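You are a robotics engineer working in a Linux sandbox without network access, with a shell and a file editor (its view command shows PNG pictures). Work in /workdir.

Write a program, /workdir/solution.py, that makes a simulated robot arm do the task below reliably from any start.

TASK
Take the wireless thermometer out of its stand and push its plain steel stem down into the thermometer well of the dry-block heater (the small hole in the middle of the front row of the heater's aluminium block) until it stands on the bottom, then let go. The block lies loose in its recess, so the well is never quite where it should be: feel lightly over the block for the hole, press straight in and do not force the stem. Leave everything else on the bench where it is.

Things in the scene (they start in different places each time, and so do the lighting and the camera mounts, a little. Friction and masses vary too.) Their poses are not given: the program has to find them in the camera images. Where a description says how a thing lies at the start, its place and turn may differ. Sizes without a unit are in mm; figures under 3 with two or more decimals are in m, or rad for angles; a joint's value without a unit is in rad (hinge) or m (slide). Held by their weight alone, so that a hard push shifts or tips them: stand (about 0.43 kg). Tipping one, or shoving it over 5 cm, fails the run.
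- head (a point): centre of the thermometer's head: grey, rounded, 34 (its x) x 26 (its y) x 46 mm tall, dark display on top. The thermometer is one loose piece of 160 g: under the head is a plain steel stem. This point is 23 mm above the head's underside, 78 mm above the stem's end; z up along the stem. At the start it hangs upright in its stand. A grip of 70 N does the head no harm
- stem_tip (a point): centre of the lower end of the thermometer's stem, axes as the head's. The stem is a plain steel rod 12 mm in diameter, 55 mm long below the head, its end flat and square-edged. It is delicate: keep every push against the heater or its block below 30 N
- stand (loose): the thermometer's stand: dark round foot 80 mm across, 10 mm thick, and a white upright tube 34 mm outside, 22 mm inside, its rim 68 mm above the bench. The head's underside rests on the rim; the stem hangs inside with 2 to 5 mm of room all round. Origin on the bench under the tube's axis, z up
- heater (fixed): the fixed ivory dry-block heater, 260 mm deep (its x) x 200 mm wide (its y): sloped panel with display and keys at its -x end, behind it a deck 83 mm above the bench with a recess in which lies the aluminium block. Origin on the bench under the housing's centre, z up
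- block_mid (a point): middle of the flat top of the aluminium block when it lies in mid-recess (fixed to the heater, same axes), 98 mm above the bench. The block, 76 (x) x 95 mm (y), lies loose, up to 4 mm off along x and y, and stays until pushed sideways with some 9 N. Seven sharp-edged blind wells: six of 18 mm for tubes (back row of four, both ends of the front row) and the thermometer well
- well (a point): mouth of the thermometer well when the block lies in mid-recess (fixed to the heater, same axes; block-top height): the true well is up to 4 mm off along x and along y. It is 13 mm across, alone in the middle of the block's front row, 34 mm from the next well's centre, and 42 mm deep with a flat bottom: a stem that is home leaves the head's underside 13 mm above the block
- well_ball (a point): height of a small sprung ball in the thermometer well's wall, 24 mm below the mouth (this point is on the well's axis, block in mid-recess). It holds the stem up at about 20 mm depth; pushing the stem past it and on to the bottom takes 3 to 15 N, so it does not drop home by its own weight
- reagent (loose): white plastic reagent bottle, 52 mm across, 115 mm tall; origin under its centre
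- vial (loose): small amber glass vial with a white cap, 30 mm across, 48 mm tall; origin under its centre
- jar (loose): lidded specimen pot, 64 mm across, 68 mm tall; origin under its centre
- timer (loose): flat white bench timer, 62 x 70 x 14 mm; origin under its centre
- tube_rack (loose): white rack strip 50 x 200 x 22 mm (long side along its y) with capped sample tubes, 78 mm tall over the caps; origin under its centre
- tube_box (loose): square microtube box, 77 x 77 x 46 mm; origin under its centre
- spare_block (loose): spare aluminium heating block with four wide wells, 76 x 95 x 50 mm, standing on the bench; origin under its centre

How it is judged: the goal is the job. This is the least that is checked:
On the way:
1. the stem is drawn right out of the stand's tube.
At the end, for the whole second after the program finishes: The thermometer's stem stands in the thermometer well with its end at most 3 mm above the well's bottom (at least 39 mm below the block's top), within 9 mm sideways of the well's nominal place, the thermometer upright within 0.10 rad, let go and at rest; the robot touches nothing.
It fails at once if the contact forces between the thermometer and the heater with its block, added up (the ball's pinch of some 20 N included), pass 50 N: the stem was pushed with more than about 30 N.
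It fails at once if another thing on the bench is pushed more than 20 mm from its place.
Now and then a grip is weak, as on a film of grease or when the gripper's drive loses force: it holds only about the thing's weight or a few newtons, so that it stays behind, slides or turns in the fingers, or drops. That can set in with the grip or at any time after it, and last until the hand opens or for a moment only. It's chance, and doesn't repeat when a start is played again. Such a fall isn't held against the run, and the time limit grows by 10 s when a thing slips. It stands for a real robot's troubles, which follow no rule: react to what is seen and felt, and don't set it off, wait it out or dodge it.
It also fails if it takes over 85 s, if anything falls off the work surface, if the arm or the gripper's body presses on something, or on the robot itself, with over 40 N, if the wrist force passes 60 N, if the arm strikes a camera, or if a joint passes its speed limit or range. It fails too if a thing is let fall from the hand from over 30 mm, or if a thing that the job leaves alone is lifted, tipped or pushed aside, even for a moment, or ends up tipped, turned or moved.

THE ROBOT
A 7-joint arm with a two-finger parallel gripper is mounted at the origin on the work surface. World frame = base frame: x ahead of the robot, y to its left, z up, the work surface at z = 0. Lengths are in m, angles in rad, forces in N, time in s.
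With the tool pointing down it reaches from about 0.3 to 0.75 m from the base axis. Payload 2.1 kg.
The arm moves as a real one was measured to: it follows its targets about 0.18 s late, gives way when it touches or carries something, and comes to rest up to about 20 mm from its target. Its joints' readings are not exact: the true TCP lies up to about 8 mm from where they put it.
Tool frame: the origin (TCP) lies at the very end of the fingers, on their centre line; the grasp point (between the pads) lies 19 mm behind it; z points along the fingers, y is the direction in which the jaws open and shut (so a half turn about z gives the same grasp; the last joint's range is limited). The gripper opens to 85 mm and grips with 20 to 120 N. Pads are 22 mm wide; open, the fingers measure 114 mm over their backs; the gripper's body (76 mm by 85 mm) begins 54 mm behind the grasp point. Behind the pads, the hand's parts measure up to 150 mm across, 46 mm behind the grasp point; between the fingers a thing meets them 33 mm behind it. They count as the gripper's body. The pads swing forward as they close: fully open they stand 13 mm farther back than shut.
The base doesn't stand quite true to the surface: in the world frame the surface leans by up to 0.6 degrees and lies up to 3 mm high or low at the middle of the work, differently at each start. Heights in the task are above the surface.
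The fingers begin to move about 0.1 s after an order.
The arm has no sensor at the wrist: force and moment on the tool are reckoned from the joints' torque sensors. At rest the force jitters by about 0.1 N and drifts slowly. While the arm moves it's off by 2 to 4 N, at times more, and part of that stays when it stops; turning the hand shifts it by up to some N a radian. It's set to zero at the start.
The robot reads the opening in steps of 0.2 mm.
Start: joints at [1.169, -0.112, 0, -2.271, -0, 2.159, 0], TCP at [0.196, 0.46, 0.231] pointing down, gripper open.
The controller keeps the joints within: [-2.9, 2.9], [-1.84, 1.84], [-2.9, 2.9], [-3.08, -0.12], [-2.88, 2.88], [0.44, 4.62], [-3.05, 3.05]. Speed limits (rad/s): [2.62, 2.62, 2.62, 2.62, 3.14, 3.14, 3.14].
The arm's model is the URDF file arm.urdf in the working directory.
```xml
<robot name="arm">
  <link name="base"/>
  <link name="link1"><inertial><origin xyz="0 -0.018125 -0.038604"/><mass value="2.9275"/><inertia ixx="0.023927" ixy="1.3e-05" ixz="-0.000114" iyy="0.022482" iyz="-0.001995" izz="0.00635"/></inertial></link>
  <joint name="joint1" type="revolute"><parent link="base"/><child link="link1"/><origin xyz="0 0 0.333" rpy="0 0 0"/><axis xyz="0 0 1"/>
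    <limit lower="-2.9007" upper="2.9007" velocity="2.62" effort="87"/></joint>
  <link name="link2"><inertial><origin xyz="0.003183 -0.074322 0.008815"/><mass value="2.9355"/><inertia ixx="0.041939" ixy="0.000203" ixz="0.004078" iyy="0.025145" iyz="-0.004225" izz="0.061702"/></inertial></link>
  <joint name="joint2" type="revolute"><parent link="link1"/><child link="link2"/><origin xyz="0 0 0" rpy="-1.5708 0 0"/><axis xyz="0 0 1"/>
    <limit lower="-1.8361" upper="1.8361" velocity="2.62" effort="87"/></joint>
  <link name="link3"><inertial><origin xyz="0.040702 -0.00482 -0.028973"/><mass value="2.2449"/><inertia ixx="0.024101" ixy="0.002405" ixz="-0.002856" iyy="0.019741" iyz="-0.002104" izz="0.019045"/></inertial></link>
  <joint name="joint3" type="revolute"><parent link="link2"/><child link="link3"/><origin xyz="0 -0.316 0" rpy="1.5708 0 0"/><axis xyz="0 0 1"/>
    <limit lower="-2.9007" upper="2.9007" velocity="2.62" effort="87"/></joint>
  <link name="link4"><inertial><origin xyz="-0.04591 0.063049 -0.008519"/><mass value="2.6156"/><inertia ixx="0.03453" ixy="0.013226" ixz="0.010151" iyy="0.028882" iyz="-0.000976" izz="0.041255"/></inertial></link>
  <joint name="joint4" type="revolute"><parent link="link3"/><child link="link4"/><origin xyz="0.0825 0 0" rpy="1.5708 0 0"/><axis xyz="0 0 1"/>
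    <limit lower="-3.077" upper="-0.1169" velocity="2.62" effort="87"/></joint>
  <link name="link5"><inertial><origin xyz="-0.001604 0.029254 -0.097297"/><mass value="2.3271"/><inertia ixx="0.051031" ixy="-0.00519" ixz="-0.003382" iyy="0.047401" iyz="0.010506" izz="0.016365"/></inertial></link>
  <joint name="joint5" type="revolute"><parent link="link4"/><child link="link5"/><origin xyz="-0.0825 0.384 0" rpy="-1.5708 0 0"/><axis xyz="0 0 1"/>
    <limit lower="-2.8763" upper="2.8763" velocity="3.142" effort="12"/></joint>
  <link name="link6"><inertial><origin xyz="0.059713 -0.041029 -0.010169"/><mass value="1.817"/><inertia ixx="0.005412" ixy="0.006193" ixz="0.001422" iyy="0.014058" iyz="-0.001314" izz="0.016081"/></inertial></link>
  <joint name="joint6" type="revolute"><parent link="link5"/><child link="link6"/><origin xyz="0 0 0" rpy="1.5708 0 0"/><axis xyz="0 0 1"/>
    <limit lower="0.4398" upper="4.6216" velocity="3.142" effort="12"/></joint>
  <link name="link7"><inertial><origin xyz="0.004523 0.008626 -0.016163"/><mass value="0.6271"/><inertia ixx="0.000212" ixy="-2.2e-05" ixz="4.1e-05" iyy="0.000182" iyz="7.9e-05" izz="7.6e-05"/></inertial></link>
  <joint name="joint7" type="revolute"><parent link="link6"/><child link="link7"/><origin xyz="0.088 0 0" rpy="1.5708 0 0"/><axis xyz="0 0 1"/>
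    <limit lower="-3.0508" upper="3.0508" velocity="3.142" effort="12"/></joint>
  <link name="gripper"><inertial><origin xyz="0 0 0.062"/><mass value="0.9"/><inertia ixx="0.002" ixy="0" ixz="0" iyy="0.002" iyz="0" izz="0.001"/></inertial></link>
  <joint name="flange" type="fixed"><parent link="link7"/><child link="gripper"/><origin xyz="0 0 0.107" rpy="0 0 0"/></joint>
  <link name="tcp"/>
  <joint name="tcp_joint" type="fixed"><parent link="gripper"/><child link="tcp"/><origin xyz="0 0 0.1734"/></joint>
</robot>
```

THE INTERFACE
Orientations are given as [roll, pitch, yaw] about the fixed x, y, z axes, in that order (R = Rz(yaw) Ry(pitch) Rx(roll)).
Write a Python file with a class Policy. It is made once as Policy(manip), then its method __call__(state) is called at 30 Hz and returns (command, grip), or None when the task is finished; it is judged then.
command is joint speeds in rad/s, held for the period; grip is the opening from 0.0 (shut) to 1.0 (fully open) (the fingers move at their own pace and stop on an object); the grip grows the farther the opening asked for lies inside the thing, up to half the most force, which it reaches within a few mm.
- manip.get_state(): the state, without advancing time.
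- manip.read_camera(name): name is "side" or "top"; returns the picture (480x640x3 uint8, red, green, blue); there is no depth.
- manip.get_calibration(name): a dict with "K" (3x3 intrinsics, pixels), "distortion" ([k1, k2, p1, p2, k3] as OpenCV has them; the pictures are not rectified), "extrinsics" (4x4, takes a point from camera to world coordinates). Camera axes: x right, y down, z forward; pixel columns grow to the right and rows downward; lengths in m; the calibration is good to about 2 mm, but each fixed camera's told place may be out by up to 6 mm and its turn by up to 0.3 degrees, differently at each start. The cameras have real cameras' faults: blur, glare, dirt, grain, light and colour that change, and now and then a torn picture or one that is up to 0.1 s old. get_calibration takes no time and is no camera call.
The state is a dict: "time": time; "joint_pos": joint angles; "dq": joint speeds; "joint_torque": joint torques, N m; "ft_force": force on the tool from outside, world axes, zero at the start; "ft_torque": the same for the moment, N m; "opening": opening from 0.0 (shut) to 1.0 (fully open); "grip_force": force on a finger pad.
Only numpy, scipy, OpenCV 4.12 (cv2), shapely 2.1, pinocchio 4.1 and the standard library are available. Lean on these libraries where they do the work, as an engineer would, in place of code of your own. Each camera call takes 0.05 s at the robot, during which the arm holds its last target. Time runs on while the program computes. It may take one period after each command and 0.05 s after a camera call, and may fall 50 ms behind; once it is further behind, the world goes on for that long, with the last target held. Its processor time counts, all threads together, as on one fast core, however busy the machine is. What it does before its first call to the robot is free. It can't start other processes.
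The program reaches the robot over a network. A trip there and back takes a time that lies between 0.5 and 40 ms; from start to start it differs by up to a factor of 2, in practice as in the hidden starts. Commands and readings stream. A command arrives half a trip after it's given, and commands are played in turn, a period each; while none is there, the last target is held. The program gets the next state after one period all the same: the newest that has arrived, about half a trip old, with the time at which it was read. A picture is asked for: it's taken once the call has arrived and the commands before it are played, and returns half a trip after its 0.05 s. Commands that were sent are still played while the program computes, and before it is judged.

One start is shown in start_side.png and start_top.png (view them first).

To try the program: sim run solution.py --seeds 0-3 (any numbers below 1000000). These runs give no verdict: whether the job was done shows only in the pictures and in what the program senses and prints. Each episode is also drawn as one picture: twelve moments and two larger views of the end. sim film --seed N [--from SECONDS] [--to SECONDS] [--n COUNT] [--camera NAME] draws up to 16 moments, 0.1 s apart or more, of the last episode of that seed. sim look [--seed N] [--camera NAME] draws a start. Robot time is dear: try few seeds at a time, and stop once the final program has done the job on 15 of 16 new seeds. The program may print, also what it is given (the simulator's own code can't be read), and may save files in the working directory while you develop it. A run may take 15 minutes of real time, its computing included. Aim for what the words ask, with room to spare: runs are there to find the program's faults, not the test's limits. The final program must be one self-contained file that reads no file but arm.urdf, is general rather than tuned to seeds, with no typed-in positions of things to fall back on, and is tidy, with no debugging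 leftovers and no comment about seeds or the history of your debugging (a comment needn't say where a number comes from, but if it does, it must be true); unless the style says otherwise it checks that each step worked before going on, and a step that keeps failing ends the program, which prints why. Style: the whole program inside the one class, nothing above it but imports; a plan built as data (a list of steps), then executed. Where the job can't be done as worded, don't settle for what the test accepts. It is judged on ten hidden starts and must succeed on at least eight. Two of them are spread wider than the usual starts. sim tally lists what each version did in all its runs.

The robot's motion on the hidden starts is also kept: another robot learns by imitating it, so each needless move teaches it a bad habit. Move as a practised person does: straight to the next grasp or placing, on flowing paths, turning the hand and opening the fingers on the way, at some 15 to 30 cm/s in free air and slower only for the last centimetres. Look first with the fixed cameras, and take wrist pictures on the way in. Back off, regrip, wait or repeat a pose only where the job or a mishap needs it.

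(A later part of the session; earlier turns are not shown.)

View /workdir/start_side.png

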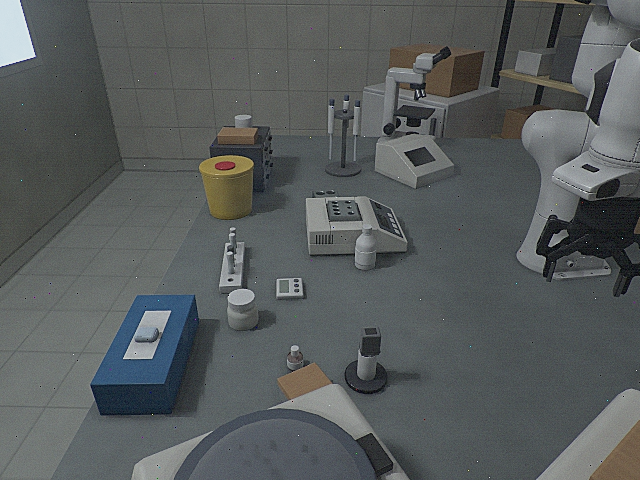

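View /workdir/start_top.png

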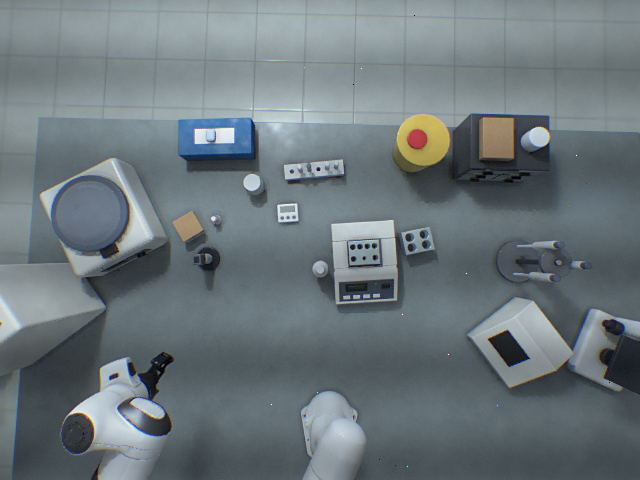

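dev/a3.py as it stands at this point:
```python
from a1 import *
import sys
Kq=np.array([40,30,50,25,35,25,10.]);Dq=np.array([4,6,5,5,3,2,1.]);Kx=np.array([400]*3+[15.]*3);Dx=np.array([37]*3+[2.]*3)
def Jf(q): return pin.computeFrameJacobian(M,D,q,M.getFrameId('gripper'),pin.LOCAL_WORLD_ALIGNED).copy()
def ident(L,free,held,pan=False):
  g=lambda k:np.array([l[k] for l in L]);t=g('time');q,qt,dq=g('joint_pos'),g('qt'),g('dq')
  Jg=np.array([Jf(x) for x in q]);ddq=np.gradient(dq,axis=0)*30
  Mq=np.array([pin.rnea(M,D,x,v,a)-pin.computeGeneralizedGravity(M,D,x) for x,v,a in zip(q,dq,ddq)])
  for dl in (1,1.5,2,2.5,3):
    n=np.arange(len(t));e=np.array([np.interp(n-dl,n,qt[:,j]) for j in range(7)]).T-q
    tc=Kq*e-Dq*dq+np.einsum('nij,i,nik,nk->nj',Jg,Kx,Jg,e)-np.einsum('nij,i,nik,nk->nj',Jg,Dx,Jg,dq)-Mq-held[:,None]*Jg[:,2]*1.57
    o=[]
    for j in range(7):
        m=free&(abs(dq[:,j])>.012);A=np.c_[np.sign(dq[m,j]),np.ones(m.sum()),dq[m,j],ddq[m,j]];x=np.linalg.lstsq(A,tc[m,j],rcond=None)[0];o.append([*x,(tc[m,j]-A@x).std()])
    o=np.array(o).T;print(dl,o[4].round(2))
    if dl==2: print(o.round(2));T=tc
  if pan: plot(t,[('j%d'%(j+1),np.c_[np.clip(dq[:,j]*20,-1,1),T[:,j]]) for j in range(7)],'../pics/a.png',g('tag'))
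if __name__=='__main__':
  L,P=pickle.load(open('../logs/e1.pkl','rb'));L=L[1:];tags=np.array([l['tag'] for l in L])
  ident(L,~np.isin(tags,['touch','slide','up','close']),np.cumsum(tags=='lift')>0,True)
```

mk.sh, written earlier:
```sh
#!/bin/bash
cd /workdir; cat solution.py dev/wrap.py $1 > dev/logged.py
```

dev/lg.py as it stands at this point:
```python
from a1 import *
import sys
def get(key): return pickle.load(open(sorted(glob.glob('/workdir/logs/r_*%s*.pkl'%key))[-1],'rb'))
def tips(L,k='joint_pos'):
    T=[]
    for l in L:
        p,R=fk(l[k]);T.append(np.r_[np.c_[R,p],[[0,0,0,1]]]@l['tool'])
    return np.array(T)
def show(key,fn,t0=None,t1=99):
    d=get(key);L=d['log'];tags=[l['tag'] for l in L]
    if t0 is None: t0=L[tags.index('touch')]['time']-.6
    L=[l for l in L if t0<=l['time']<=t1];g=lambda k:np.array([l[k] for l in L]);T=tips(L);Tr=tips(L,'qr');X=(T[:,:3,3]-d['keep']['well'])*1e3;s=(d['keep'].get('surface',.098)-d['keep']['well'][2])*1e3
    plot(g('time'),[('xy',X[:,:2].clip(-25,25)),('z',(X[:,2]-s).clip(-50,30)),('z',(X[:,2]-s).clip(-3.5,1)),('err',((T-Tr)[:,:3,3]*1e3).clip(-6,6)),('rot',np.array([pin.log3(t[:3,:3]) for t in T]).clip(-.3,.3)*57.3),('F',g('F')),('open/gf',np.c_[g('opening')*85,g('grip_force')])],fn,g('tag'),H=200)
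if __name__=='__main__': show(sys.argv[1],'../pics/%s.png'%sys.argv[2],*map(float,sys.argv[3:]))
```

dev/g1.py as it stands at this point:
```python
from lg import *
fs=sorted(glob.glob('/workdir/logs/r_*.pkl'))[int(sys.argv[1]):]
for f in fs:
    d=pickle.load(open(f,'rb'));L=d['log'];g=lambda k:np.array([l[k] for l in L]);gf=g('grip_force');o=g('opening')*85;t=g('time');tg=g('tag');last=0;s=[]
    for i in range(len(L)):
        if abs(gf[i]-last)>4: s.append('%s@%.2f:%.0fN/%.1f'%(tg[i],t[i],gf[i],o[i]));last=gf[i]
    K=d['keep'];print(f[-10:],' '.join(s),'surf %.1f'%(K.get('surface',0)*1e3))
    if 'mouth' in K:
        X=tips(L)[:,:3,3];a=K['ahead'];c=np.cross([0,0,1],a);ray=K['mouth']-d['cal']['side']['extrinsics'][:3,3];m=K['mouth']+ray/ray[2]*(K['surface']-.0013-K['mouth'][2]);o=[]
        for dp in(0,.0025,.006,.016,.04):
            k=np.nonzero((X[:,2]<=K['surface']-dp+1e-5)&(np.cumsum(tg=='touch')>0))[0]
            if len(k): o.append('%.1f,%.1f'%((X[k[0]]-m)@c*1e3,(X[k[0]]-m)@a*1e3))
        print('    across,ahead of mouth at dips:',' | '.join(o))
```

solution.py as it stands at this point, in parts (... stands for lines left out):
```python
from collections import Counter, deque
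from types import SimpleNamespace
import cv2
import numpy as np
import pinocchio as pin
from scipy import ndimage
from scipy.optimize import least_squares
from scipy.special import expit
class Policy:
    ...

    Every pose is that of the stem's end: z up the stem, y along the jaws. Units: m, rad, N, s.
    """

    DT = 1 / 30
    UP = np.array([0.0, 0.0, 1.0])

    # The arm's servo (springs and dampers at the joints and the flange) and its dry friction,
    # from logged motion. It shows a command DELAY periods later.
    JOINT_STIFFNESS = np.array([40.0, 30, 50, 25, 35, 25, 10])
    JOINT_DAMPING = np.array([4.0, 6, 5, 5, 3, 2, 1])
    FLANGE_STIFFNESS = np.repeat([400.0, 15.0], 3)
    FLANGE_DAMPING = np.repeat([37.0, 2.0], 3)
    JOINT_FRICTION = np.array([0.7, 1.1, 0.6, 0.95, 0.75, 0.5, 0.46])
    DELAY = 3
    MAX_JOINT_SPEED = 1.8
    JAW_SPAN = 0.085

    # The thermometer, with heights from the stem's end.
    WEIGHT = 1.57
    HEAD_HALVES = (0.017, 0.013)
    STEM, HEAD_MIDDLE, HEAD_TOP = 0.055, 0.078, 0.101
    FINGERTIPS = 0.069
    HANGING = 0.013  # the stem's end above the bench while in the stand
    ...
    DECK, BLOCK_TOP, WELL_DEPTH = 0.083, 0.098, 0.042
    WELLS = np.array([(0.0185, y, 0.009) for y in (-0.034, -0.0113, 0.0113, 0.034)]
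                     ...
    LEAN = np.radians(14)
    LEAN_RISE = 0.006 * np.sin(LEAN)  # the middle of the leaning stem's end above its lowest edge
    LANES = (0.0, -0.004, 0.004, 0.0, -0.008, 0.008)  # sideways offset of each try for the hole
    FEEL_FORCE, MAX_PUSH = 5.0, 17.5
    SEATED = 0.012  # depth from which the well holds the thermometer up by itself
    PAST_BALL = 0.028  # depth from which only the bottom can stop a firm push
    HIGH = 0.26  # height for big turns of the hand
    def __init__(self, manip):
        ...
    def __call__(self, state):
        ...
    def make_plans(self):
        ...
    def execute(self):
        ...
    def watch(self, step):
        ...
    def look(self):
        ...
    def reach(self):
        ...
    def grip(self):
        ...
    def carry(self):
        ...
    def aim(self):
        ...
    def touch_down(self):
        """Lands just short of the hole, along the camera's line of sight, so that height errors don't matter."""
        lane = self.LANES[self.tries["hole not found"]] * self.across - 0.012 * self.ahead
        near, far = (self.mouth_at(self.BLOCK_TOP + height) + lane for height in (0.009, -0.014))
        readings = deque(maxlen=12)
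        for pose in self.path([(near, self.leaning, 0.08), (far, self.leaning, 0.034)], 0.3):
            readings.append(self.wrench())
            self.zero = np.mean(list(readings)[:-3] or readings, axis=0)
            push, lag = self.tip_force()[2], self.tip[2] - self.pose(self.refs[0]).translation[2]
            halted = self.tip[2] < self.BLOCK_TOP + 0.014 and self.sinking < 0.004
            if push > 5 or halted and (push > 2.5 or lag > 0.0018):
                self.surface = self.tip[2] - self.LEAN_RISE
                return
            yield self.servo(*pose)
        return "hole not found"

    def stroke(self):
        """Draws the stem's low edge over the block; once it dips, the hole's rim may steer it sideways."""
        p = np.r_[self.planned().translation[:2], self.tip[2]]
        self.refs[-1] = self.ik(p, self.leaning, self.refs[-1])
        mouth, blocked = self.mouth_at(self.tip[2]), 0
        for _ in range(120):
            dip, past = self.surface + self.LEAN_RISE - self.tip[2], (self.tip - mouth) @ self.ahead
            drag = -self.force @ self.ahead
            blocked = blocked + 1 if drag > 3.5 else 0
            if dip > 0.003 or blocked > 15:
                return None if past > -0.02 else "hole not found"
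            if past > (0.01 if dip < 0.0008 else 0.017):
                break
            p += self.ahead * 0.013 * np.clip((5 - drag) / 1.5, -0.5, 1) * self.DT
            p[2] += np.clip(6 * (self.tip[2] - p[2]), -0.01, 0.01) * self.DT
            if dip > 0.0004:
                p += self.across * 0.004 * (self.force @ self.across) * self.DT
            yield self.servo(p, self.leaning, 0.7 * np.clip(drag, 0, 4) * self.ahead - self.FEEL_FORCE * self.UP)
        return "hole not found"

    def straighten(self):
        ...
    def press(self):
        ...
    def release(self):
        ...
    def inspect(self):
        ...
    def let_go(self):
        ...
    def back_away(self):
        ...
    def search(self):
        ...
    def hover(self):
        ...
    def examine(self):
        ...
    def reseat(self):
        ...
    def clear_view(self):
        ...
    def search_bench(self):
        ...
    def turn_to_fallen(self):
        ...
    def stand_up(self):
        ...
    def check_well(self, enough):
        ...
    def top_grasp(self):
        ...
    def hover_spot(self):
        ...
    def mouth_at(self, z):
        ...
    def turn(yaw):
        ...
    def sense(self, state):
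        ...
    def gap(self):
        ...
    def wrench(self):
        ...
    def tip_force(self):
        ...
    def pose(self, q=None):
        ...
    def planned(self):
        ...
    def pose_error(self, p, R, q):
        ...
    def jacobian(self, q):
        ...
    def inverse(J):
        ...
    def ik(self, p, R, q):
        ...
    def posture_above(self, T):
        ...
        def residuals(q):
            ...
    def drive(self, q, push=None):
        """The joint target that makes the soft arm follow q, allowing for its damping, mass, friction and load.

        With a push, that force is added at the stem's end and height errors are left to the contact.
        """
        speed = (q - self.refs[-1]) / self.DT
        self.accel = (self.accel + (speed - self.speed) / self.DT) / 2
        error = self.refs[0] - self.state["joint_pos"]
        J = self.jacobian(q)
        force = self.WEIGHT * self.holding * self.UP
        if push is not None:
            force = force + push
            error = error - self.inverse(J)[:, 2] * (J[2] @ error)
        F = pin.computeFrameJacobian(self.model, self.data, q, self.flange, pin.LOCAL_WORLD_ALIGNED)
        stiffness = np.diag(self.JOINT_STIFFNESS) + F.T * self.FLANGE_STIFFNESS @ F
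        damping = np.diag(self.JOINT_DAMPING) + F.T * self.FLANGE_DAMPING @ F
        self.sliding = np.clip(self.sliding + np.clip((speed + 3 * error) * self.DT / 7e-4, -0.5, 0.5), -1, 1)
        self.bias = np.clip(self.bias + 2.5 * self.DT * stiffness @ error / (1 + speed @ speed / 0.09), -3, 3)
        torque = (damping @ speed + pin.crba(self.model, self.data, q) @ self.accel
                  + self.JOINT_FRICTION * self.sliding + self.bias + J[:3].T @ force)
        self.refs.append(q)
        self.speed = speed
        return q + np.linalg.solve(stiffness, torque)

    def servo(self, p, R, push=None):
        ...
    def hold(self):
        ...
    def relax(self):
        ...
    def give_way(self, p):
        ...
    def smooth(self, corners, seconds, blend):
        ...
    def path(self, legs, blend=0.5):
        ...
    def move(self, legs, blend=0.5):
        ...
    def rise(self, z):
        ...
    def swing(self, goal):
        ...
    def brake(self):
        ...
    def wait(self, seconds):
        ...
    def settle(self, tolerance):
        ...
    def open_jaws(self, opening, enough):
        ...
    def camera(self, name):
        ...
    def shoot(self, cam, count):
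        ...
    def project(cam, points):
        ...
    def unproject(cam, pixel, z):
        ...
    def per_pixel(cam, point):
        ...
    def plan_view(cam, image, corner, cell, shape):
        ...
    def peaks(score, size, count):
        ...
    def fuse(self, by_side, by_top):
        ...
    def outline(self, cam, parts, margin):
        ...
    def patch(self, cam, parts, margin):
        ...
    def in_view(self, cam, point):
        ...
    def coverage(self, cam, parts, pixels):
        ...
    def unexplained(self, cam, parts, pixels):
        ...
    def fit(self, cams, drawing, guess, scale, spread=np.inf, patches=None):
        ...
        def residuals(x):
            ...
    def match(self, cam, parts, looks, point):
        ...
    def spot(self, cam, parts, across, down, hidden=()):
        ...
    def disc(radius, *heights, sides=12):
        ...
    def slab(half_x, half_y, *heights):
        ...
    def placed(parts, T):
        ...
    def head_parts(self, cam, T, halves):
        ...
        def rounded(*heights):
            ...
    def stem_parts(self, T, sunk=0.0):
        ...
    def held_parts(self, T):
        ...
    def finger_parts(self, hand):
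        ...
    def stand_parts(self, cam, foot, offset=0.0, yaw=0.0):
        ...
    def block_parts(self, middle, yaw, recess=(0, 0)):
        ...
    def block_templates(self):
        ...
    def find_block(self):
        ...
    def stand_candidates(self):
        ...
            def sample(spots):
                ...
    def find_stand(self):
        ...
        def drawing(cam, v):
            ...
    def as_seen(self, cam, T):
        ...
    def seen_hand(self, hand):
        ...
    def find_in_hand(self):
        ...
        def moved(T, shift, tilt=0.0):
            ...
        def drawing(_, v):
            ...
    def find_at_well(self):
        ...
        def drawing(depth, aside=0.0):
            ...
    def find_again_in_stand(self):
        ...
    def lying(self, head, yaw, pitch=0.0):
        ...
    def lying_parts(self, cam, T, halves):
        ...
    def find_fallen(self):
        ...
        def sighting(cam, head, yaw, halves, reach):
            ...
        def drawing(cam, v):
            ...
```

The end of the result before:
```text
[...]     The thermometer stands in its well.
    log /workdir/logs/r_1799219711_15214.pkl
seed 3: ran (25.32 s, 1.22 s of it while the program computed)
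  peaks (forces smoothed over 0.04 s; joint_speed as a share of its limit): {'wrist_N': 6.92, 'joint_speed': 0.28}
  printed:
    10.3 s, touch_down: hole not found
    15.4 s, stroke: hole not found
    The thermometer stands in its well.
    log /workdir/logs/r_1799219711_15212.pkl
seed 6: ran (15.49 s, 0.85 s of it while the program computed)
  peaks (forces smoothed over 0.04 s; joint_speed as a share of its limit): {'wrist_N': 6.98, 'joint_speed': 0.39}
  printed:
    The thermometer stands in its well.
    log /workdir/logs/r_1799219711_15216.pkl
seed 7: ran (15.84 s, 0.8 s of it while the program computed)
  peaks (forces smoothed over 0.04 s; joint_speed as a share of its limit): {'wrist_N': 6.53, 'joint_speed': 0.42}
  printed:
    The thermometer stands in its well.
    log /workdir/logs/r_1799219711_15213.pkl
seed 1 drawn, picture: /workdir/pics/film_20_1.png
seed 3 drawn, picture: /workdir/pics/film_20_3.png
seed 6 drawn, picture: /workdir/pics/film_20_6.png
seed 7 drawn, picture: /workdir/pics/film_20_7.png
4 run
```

```bash
cd /workdir/dev; sed -i "s/tags.index('touch')/tags.index('aim')/" lg.py; sed -i "s/tg=='touch'/tg=='touch_down'/; s/(K\['surface'\]-.0013-K/(K['surface']-K/; s/<=K\['surface'\]-dp/<=K['surface']+.00145-dp/" g1.py; python3 g1.py -4; python3 lg.py 15212 a; python3 lg.py 15214 b
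```

View /workdir/pics/a.png

View /workdir/pics/b.png

```text
_15212.pkl carry@4.37:43N/25.3 carry@4.40:59N/25.1 release@22.62:0N/28.5 surf 90.4
    across,ahead of mouth at dips: 1.7,-8.5 | 1.8,0.4 | 2.0,0.5 | 3.6,0.3 | 4.7,-0.8
_15213.pkl carry@4.63:49N/25.3 carry@4.67:59N/25.3 release@13.12:0N/28.7 surf 94.0
    across,ahead of mouth at dips: -0.1,-11.5 | -1.0,0.7 | -1.7,2.7 | 0.2,3.3 | 1.4,2.3
_15214.pkl carry@4.62:43N/25.3 carry@4.65:59N/25.1 release@13.11:0N/28.5 surf 92.4
    across,ahead of mouth at dips: 0.4,-11.7 | -0.0,-1.1 | -0.8,0.4 | 1.2,1.1 | 2.3,0.7
_15216.pkl carry@4.28:49N/25.3 carry@4.31:59N/25.3 release@12.80:0N/28.7 surf 96.1
    across,ahead of mouth at dips: 0.2,-9.8 | -0.9,0.3 | -1.4,1.5 | 0.3,1.5 | 1.2,1.1
```

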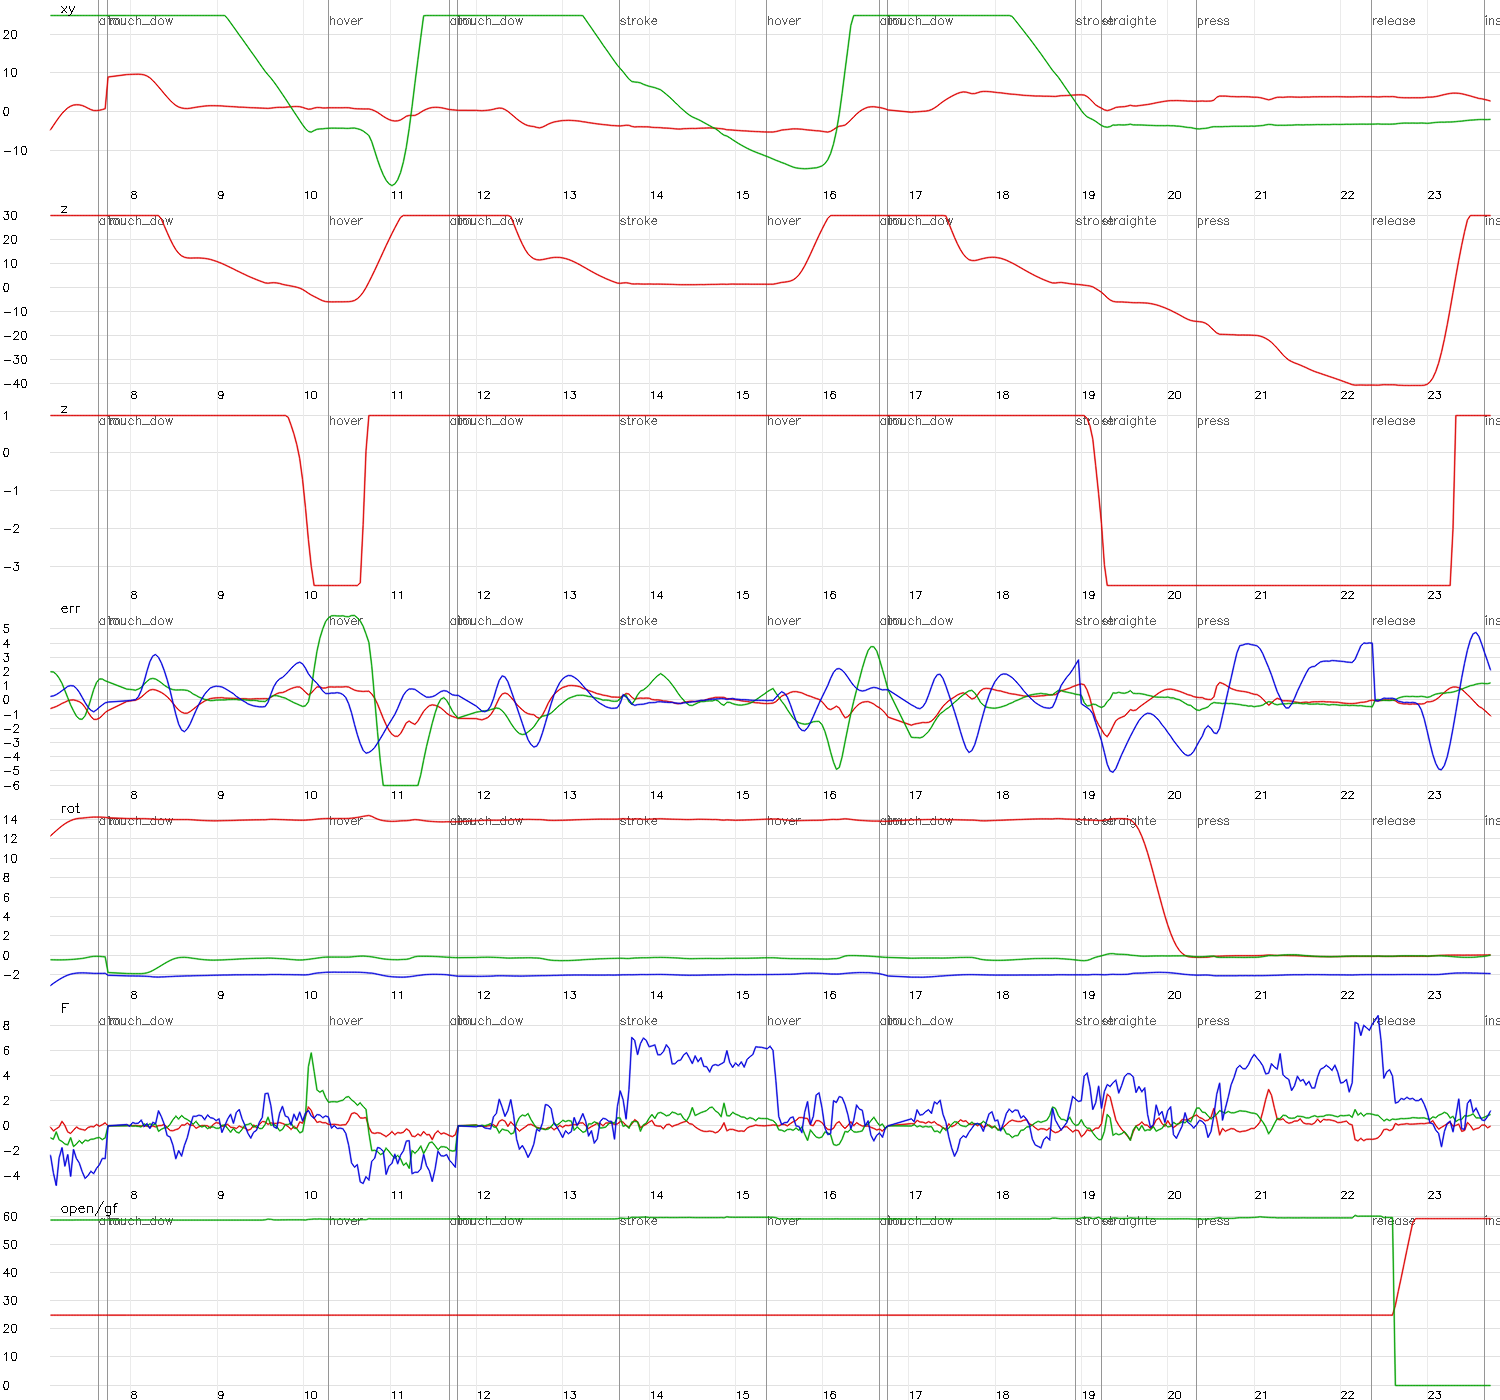

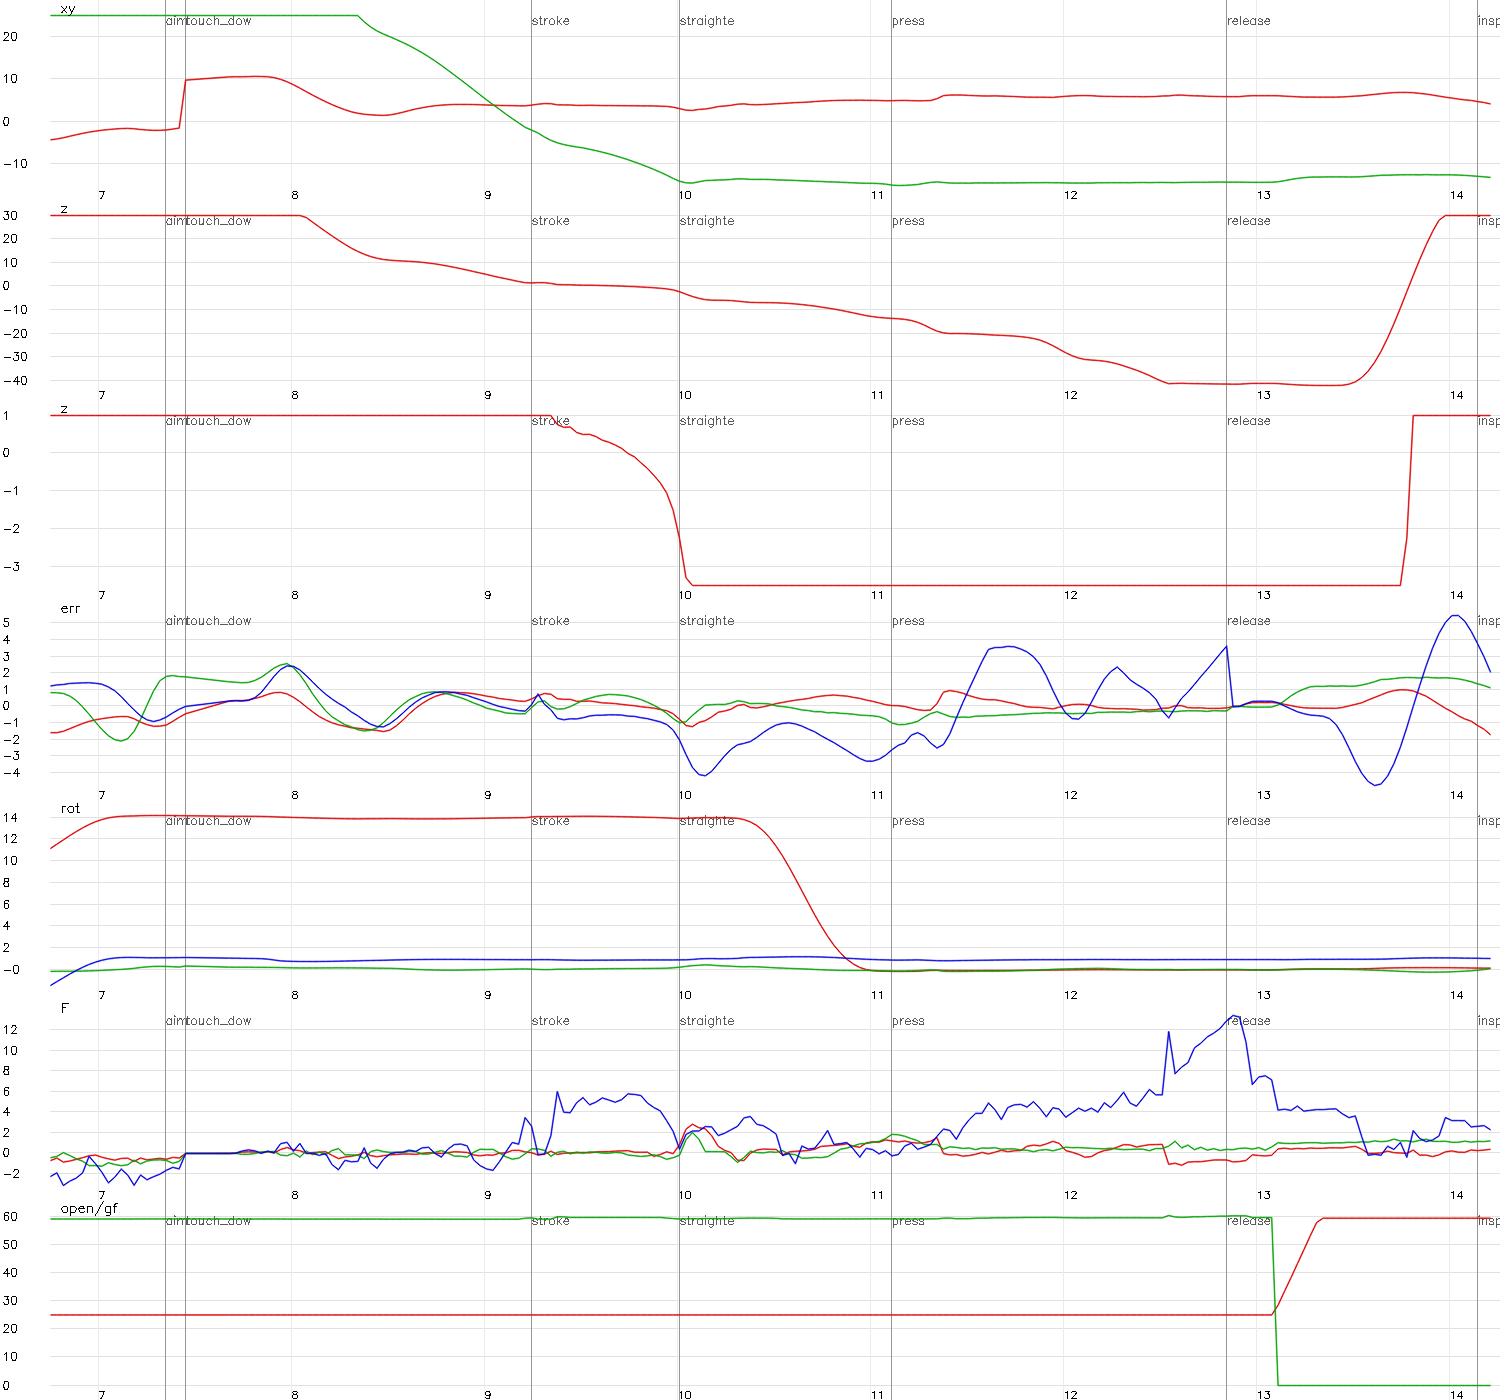

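```bash
cd /workdir/dev; cat > a5.py <<'E'
from a3 import *
for f in sorted(glob.glob('/workdir/logs/r_*.pkl'))[-8:]:
    L=pickle.load(open(f,'rb'))['log'];L=[l for l in L[1:] if l['tag'] in('reach','grip','carry')]
    g=lambda k:np.array([l[k] for l in L]);t=g('time');q,qt,dq=g('joint_pos'),g('qt'),g('dq');held=g('tag')=='carry';free=(g('tag')!='grip')&(np.arange(len(t))>8)
    Jg=np.array([Jf(x) for x in q]);ddq=np.gradient(dq,axis=0)*30;G=np.array([pin.computeGeneralizedGravity(M,D,x).copy() for x in q])
    Mq=np.array([pin.rnea(M,D,x,v,a).copy() for x,v,a in zip(q,dq,ddq)])-G;R=[]
    for dl in np.arange(2,4.1,.125):
        n=np.arange(len(t));e=np.array([np.interp(n-dl,n,qt[:,j]) for j in range(7)]).T-q
        tc=Kq*e-Dq*dq+np.einsum('nij,i,nik,nk->nj',Jg,Kx,Jg,e)-np.einsum('nij,i,nik,nk->nj',Jg,Dx,Jg,dq)-Mq-held[:,None]*Jg[:,2]*1.57;o=[]
        for j in range(7):
            m=free&(abs(dq[:,j])>.015);A=np.c_[np.sign(dq[m,j]),np.ones(m.sum()),ddq[m,j]];x=np.linalg.lstsq(A,tc[m,j],rcond=None)[0];o.append([*x,(tc[m,j]-A@x).std()])
        R.append((np.sum(np.array(o)[:,3]),dl,np.array(o).T))
    _,dl,o=min(R,key=lambda r:r[0]);print(f[-10:],dl,'f',o[0].round(2),'b',o[1].round(1),'arm',o[2].round(2),o[3].round(2))
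E
python3 a5.py
```

```text
_10357.pkl 3.0 f [0.81 1.13 0.24 1.03 0.81 0.61 0.49] b [-0.2 -0.8 -0.2  0.6 -0.1 -0.1 -0. ] arm [0.08 0.12 0.21 0.13 0.05 0.07 0.05] [0.12 0.27 0.11 0.24 0.03 0.03 0.02]
_10358.pkl 3.0 f [0.52 1.09 0.58 1.04 0.83 0.61 0.48] b [-0.5 -0.8  0.   0.6 -0.1 -0.1 -0. ] arm [ 0.07  0.1  -0.01  0.13  0.1   0.07  0.04] [0.14 0.29 0.12 0.29 0.02 0.03 0.02]
_10361.pkl 3.0 f [0.52 1.06 0.62 1.09 0.39 0.61 0.49] b [-0.5 -0.9  0.1  0.5  0.4 -0.1 -0. ] arm [0.09 0.14 0.03 0.13 0.06 0.07 0.05] [0.11 0.34 0.12 0.22 0.03 0.04 0.02]
_10362.pkl 3.0 f [0.72 1.16 0.59 1.06 0.79 0.6  0.5 ] b [-0.3 -0.9  0.1  0.6 -0.1 -0.  -0. ] arm [0.08 0.16 0.15 0.13 0.02 0.08 0.06] [0.12 0.32 0.11 0.17 0.03 0.03 0.02]
_15212.pkl 3.0 f [0.52 1.09 0.59 1.05 0.83 0.61 0.48] b [-0.5 -0.8  0.1  0.6 -0.1 -0.1 -0. ] arm [0.07 0.11 0.16 0.13 0.1  0.07 0.04] [0.13 0.28 0.13 0.14 0.02 0.03 0.02]
_15213.pkl 3.0 f [0.5  1.07 0.26 1.04 0.85 0.61 0.48] b [-0.5 -0.9 -0.3  0.5 -0.  -0.  -0. ] arm [0.07 0.12 0.16 0.13 0.11 0.06 0.04] [0.14 0.29 0.1  0.26 0.02 0.08 0.02]
_15214.pkl 3.0 f [0.53 1.08 0.57 1.08 0.84 0.59 0.48] b [-0.5 -0.9  0.1  0.6 -0.1 -0.1 -0. ] arm [0.07 0.13 0.15 0.13 0.07 0.06 0.04] [0.15 0.15 0.12 0.2  0.03 0.08 0.02]
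_15216.pkl 3.0 f [0.52 1.06 0.6  1.09 0.39 0.61 0.49] b [-0.5 -0.9  0.1  0.5  0.4 -0.1 -0. ] arm [0.09 0.15 0.09 0.13 0.06 0.07 0.05] [0.13 0.35 0.12 0.23 0.03 0.04 0.02]
```

```bash
cd /workdir; cat > dev/ed.py <<'E'
s=open('/workdir/solution.py').read()
def rep(a,b):
    global s
    assert s.count(a)==1,(s.count(a),a);s=s.replace(a,b)
def between(a,b,new):
    global s
    i=s.index(a);j=s.index(b,i);s=s[:i]+new+s[j:]
def save(): open('/workdir/solution.py','w').write(s)
E
cd dev; python3 - <<'E'
from ed import *
rep('''    # The arm's servo (springs and dampers at the joints and the flange) and its dry friction,
    # from logged motion. It shows a command DELAY periods later.''','''    # A model of the arm that fits its logged motion: springs and dampers at the joints and the flange,
    # dry friction (set a little low), a steady torque error and rotor inertia. Commands act DELAY periods late.''')
rep("np.array([0.7, 1.1, 0.6, 0.95, 0.75, 0.5, 0.46])","""np.array([0.72, 1.1, 0.57, 1.0, 0.78, 0.56, 0.46])
    JOINT_BIAS = np.array([-0.27, -0.85, 0.05, 0.58, -0.12, -0.07, 0.0])
    ROTOR_INERTIA = np.array([0.08, 0.13, 0.1, 0.13, 0.07, 0.07, 0.05])""")
rep('''        self.accel = (self.accel + (speed - self.speed) / self.DT) / 2
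''','''        self.accel = self.accel + (1.0 if push is None else 0.4) * ((speed - self.speed) / self.DT - self.accel)
''')
rep('''        torque = (damping @ speed + pin.crba(self.model, self.data, q) @ self.accel
                  + self.JOINT_FRICTION * self.sliding + self.bias + J[:3].T @ force)''','''        inertia = np.diag(self.ROTOR_INERTIA) + pin.crba(self.model, self.data, q)
        torque = (inertia @ self.accel + damping @ speed + J[:3].T @ force
                  + self.JOINT_FRICTION * self.sliding + self.JOINT_BIAS + self.bias)''')
between("        readings = deque(maxlen=12)","    def stroke",'''        readings, rates = deque(maxlen=12), deque(maxlen=4)
        for pose in self.path([(near, self.leaning, 0.08), (far, self.leaning, 0.034)], 0.4):
            readings.append(self.wrench())
            rates.append(self.sinking)
            self.zero = np.mean(list(readings)[:-3] or readings, axis=0)
            force, lag = np.linalg.norm(self.tip_force()), self.tip[2] - self.pose(self.refs[0]).translation[2]
            halted = self.tip[2] < self.BLOCK_TOP + 0.014 and self.sinking < 0.005
            checked = self.sinking + 0.008 < max(rates) < 0.022
            if force > 5 or halted and (checked or force > 3 or lag > 0.002):
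                self.surface = self.tip[2] - self.LEAN_RISE
                return
            yield self.servo(*pose)
        return "hole not found"

''')
save()
E
cd ..; dev/mk.sh; sim run dev/logged.py --seeds 8-13 | cut -c1-150 | grep -v 'drawn\|printed'; cd dev; python3 g1.py -6
```

```text
seed 8: ran (17.5 s, 1.69 s of it while the program computed)
  peaks (forces smoothed over 0.04 s; joint_speed as a share of its limit): {'wrist_N': 18.36, 'joint_speed': 0.34}
    14.1 s, press: push ended at an odd depth
    The thermometer stands in its well.
    log /workdir/logs/r_1799219842_19861.pkl
seed 9: ran (16.31 s, 1.43 s of it while the program computed)
  peaks (forces smoothed over 0.04 s; joint_speed as a share of its limit): {'wrist_N': 5.61, 'joint_speed': 0.23}
    The thermometer stands in its well.
    log /workdir/logs/r_1799219842_19865.pkl
seed 10: ran (21.51 s, 1.16 s of it while the program computed)
  peaks (forces smoothed over 0.04 s; joint_speed as a share of its limit): {'wrist_N': 18.15, 'joint_speed': 0.33}
    10.8 s, press: push ended at an odd depth
    11.0 s, examine: stem beside the well
    The thermometer stands in its well.
    log /workdir/logs/r_1799219842_19864.pkl
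seed 11: ran (25.03 s, 1.68 s of it while the program computed)
  peaks (forces smoothed over 0.04 s; joint_speed as a share of its limit): {'wrist_N': 14.37, 'joint_speed': 0.34}
    10.2 s, touch_down: hole not found
    15.1 s, press: push ended at an odd depth
    15.3 s, examine: stem beside the well
    The thermometer stands in its well.
    log /workdir/logs/r_1799219842_19867.pkl
seed 12: ran (22.35 s, 0.81 s of it while the program computed)
  peaks (forces smoothed over 0.04 s; joint_speed as a share of its limit): {'wrist_N': 15.83, 'joint_speed': 0.26}
    9.4 s, stroke: hole not found
    13.7 s, stroke: hole not found
    19.0 s, press: push ended at an odd depth
    The thermometer stands in its well.
    log /workdir/logs/r_1799219916_22138.pkl
seed 13: ran (15.32 s, 0.62 s of it while the program computed)
  peaks (forces smoothed over 0.04 s; joint_speed as a share of its limit): {'wrist_N': 9.13, 'joint_speed': 0.31}
    The thermometer stands in its well.
    log /workdir/logs/r_1799219925_22674.pkl
6 run
_19861.pkl carry@4.89:45N/25.3 carry@4.92:59N/25.1 carry@5.26:43N/25.3 carry@5.39:39N/25.3 press@13.18:61N/25.3 release@14.79:0N/28.7 surf 97.9
    across,ahead of mouth at dips: 0.3,-10.6 | 0.1,0.7 | -1.7,2.7 | 0.7,1.4 | 3.1,0.7
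_19864.pkl carry@4.14:50N/25.3 carry@4.17:59N/25.3 reseat@11.31:0N/28.7 reseat@11.54:58N/26.3 release@18.79:0N/29.8 surf 96.5
    across,ahead of mouth at dips: -8.6,-21.1 | -4.4,-23.1 | 1.5,2.6 | 3.4,2.2 | 4.5,2.0
_19865.pkl carry@4.42:46N/25.3 carry@4.46:59N/25.1 release@13.60:0N/28.7 surf 97.0
    across,ahead of mouth at dips: 0.2,-10.6 | -1.7,0.9 | -2.7,2.6 | -0.3,2.2 | 1.1,1.7
_19867.pkl carry@4.72:40N/25.3 carry@4.76:60N/25.1 carry@4.99:49N/25.3 carry@5.03:33N/25.5 carry@5.12:29N/25.5 press@14.38:65N/25.1 reseat@15.62:0N/28.5 reseat@15.85:54N/25.1 reseat@15.88:60N/25.1 release@22.33:0N/28.7 surf 99.9
    across,ahead of mouth at dips: 4.9,-69.1 | 5.2,-64.5 | 5.7,-58.4 | 5.7,-37.6 | 1.4,-5.5
_22138.pkl carry@4.07:44N/25.3 carry@4.10:59N/25.1 release@19.63:0N/28.7 surf 100.9
    across,ahead of mouth at dips: 1.3,5.9 | 2.9,16.3 | -3.1,0.6 | 2.9,-13.0
_22674.pkl carry@3.66:46N/25.3 carry@3.69:59N/25.1 release@12.62:0N/28.7 surf 96.3
    across,ahead of mouth at dips: 0.5,-10.6 | -0.4,-1.0 | -1.1,-0.0 | 0.8,-0.3 | 1.7,-1.0
```

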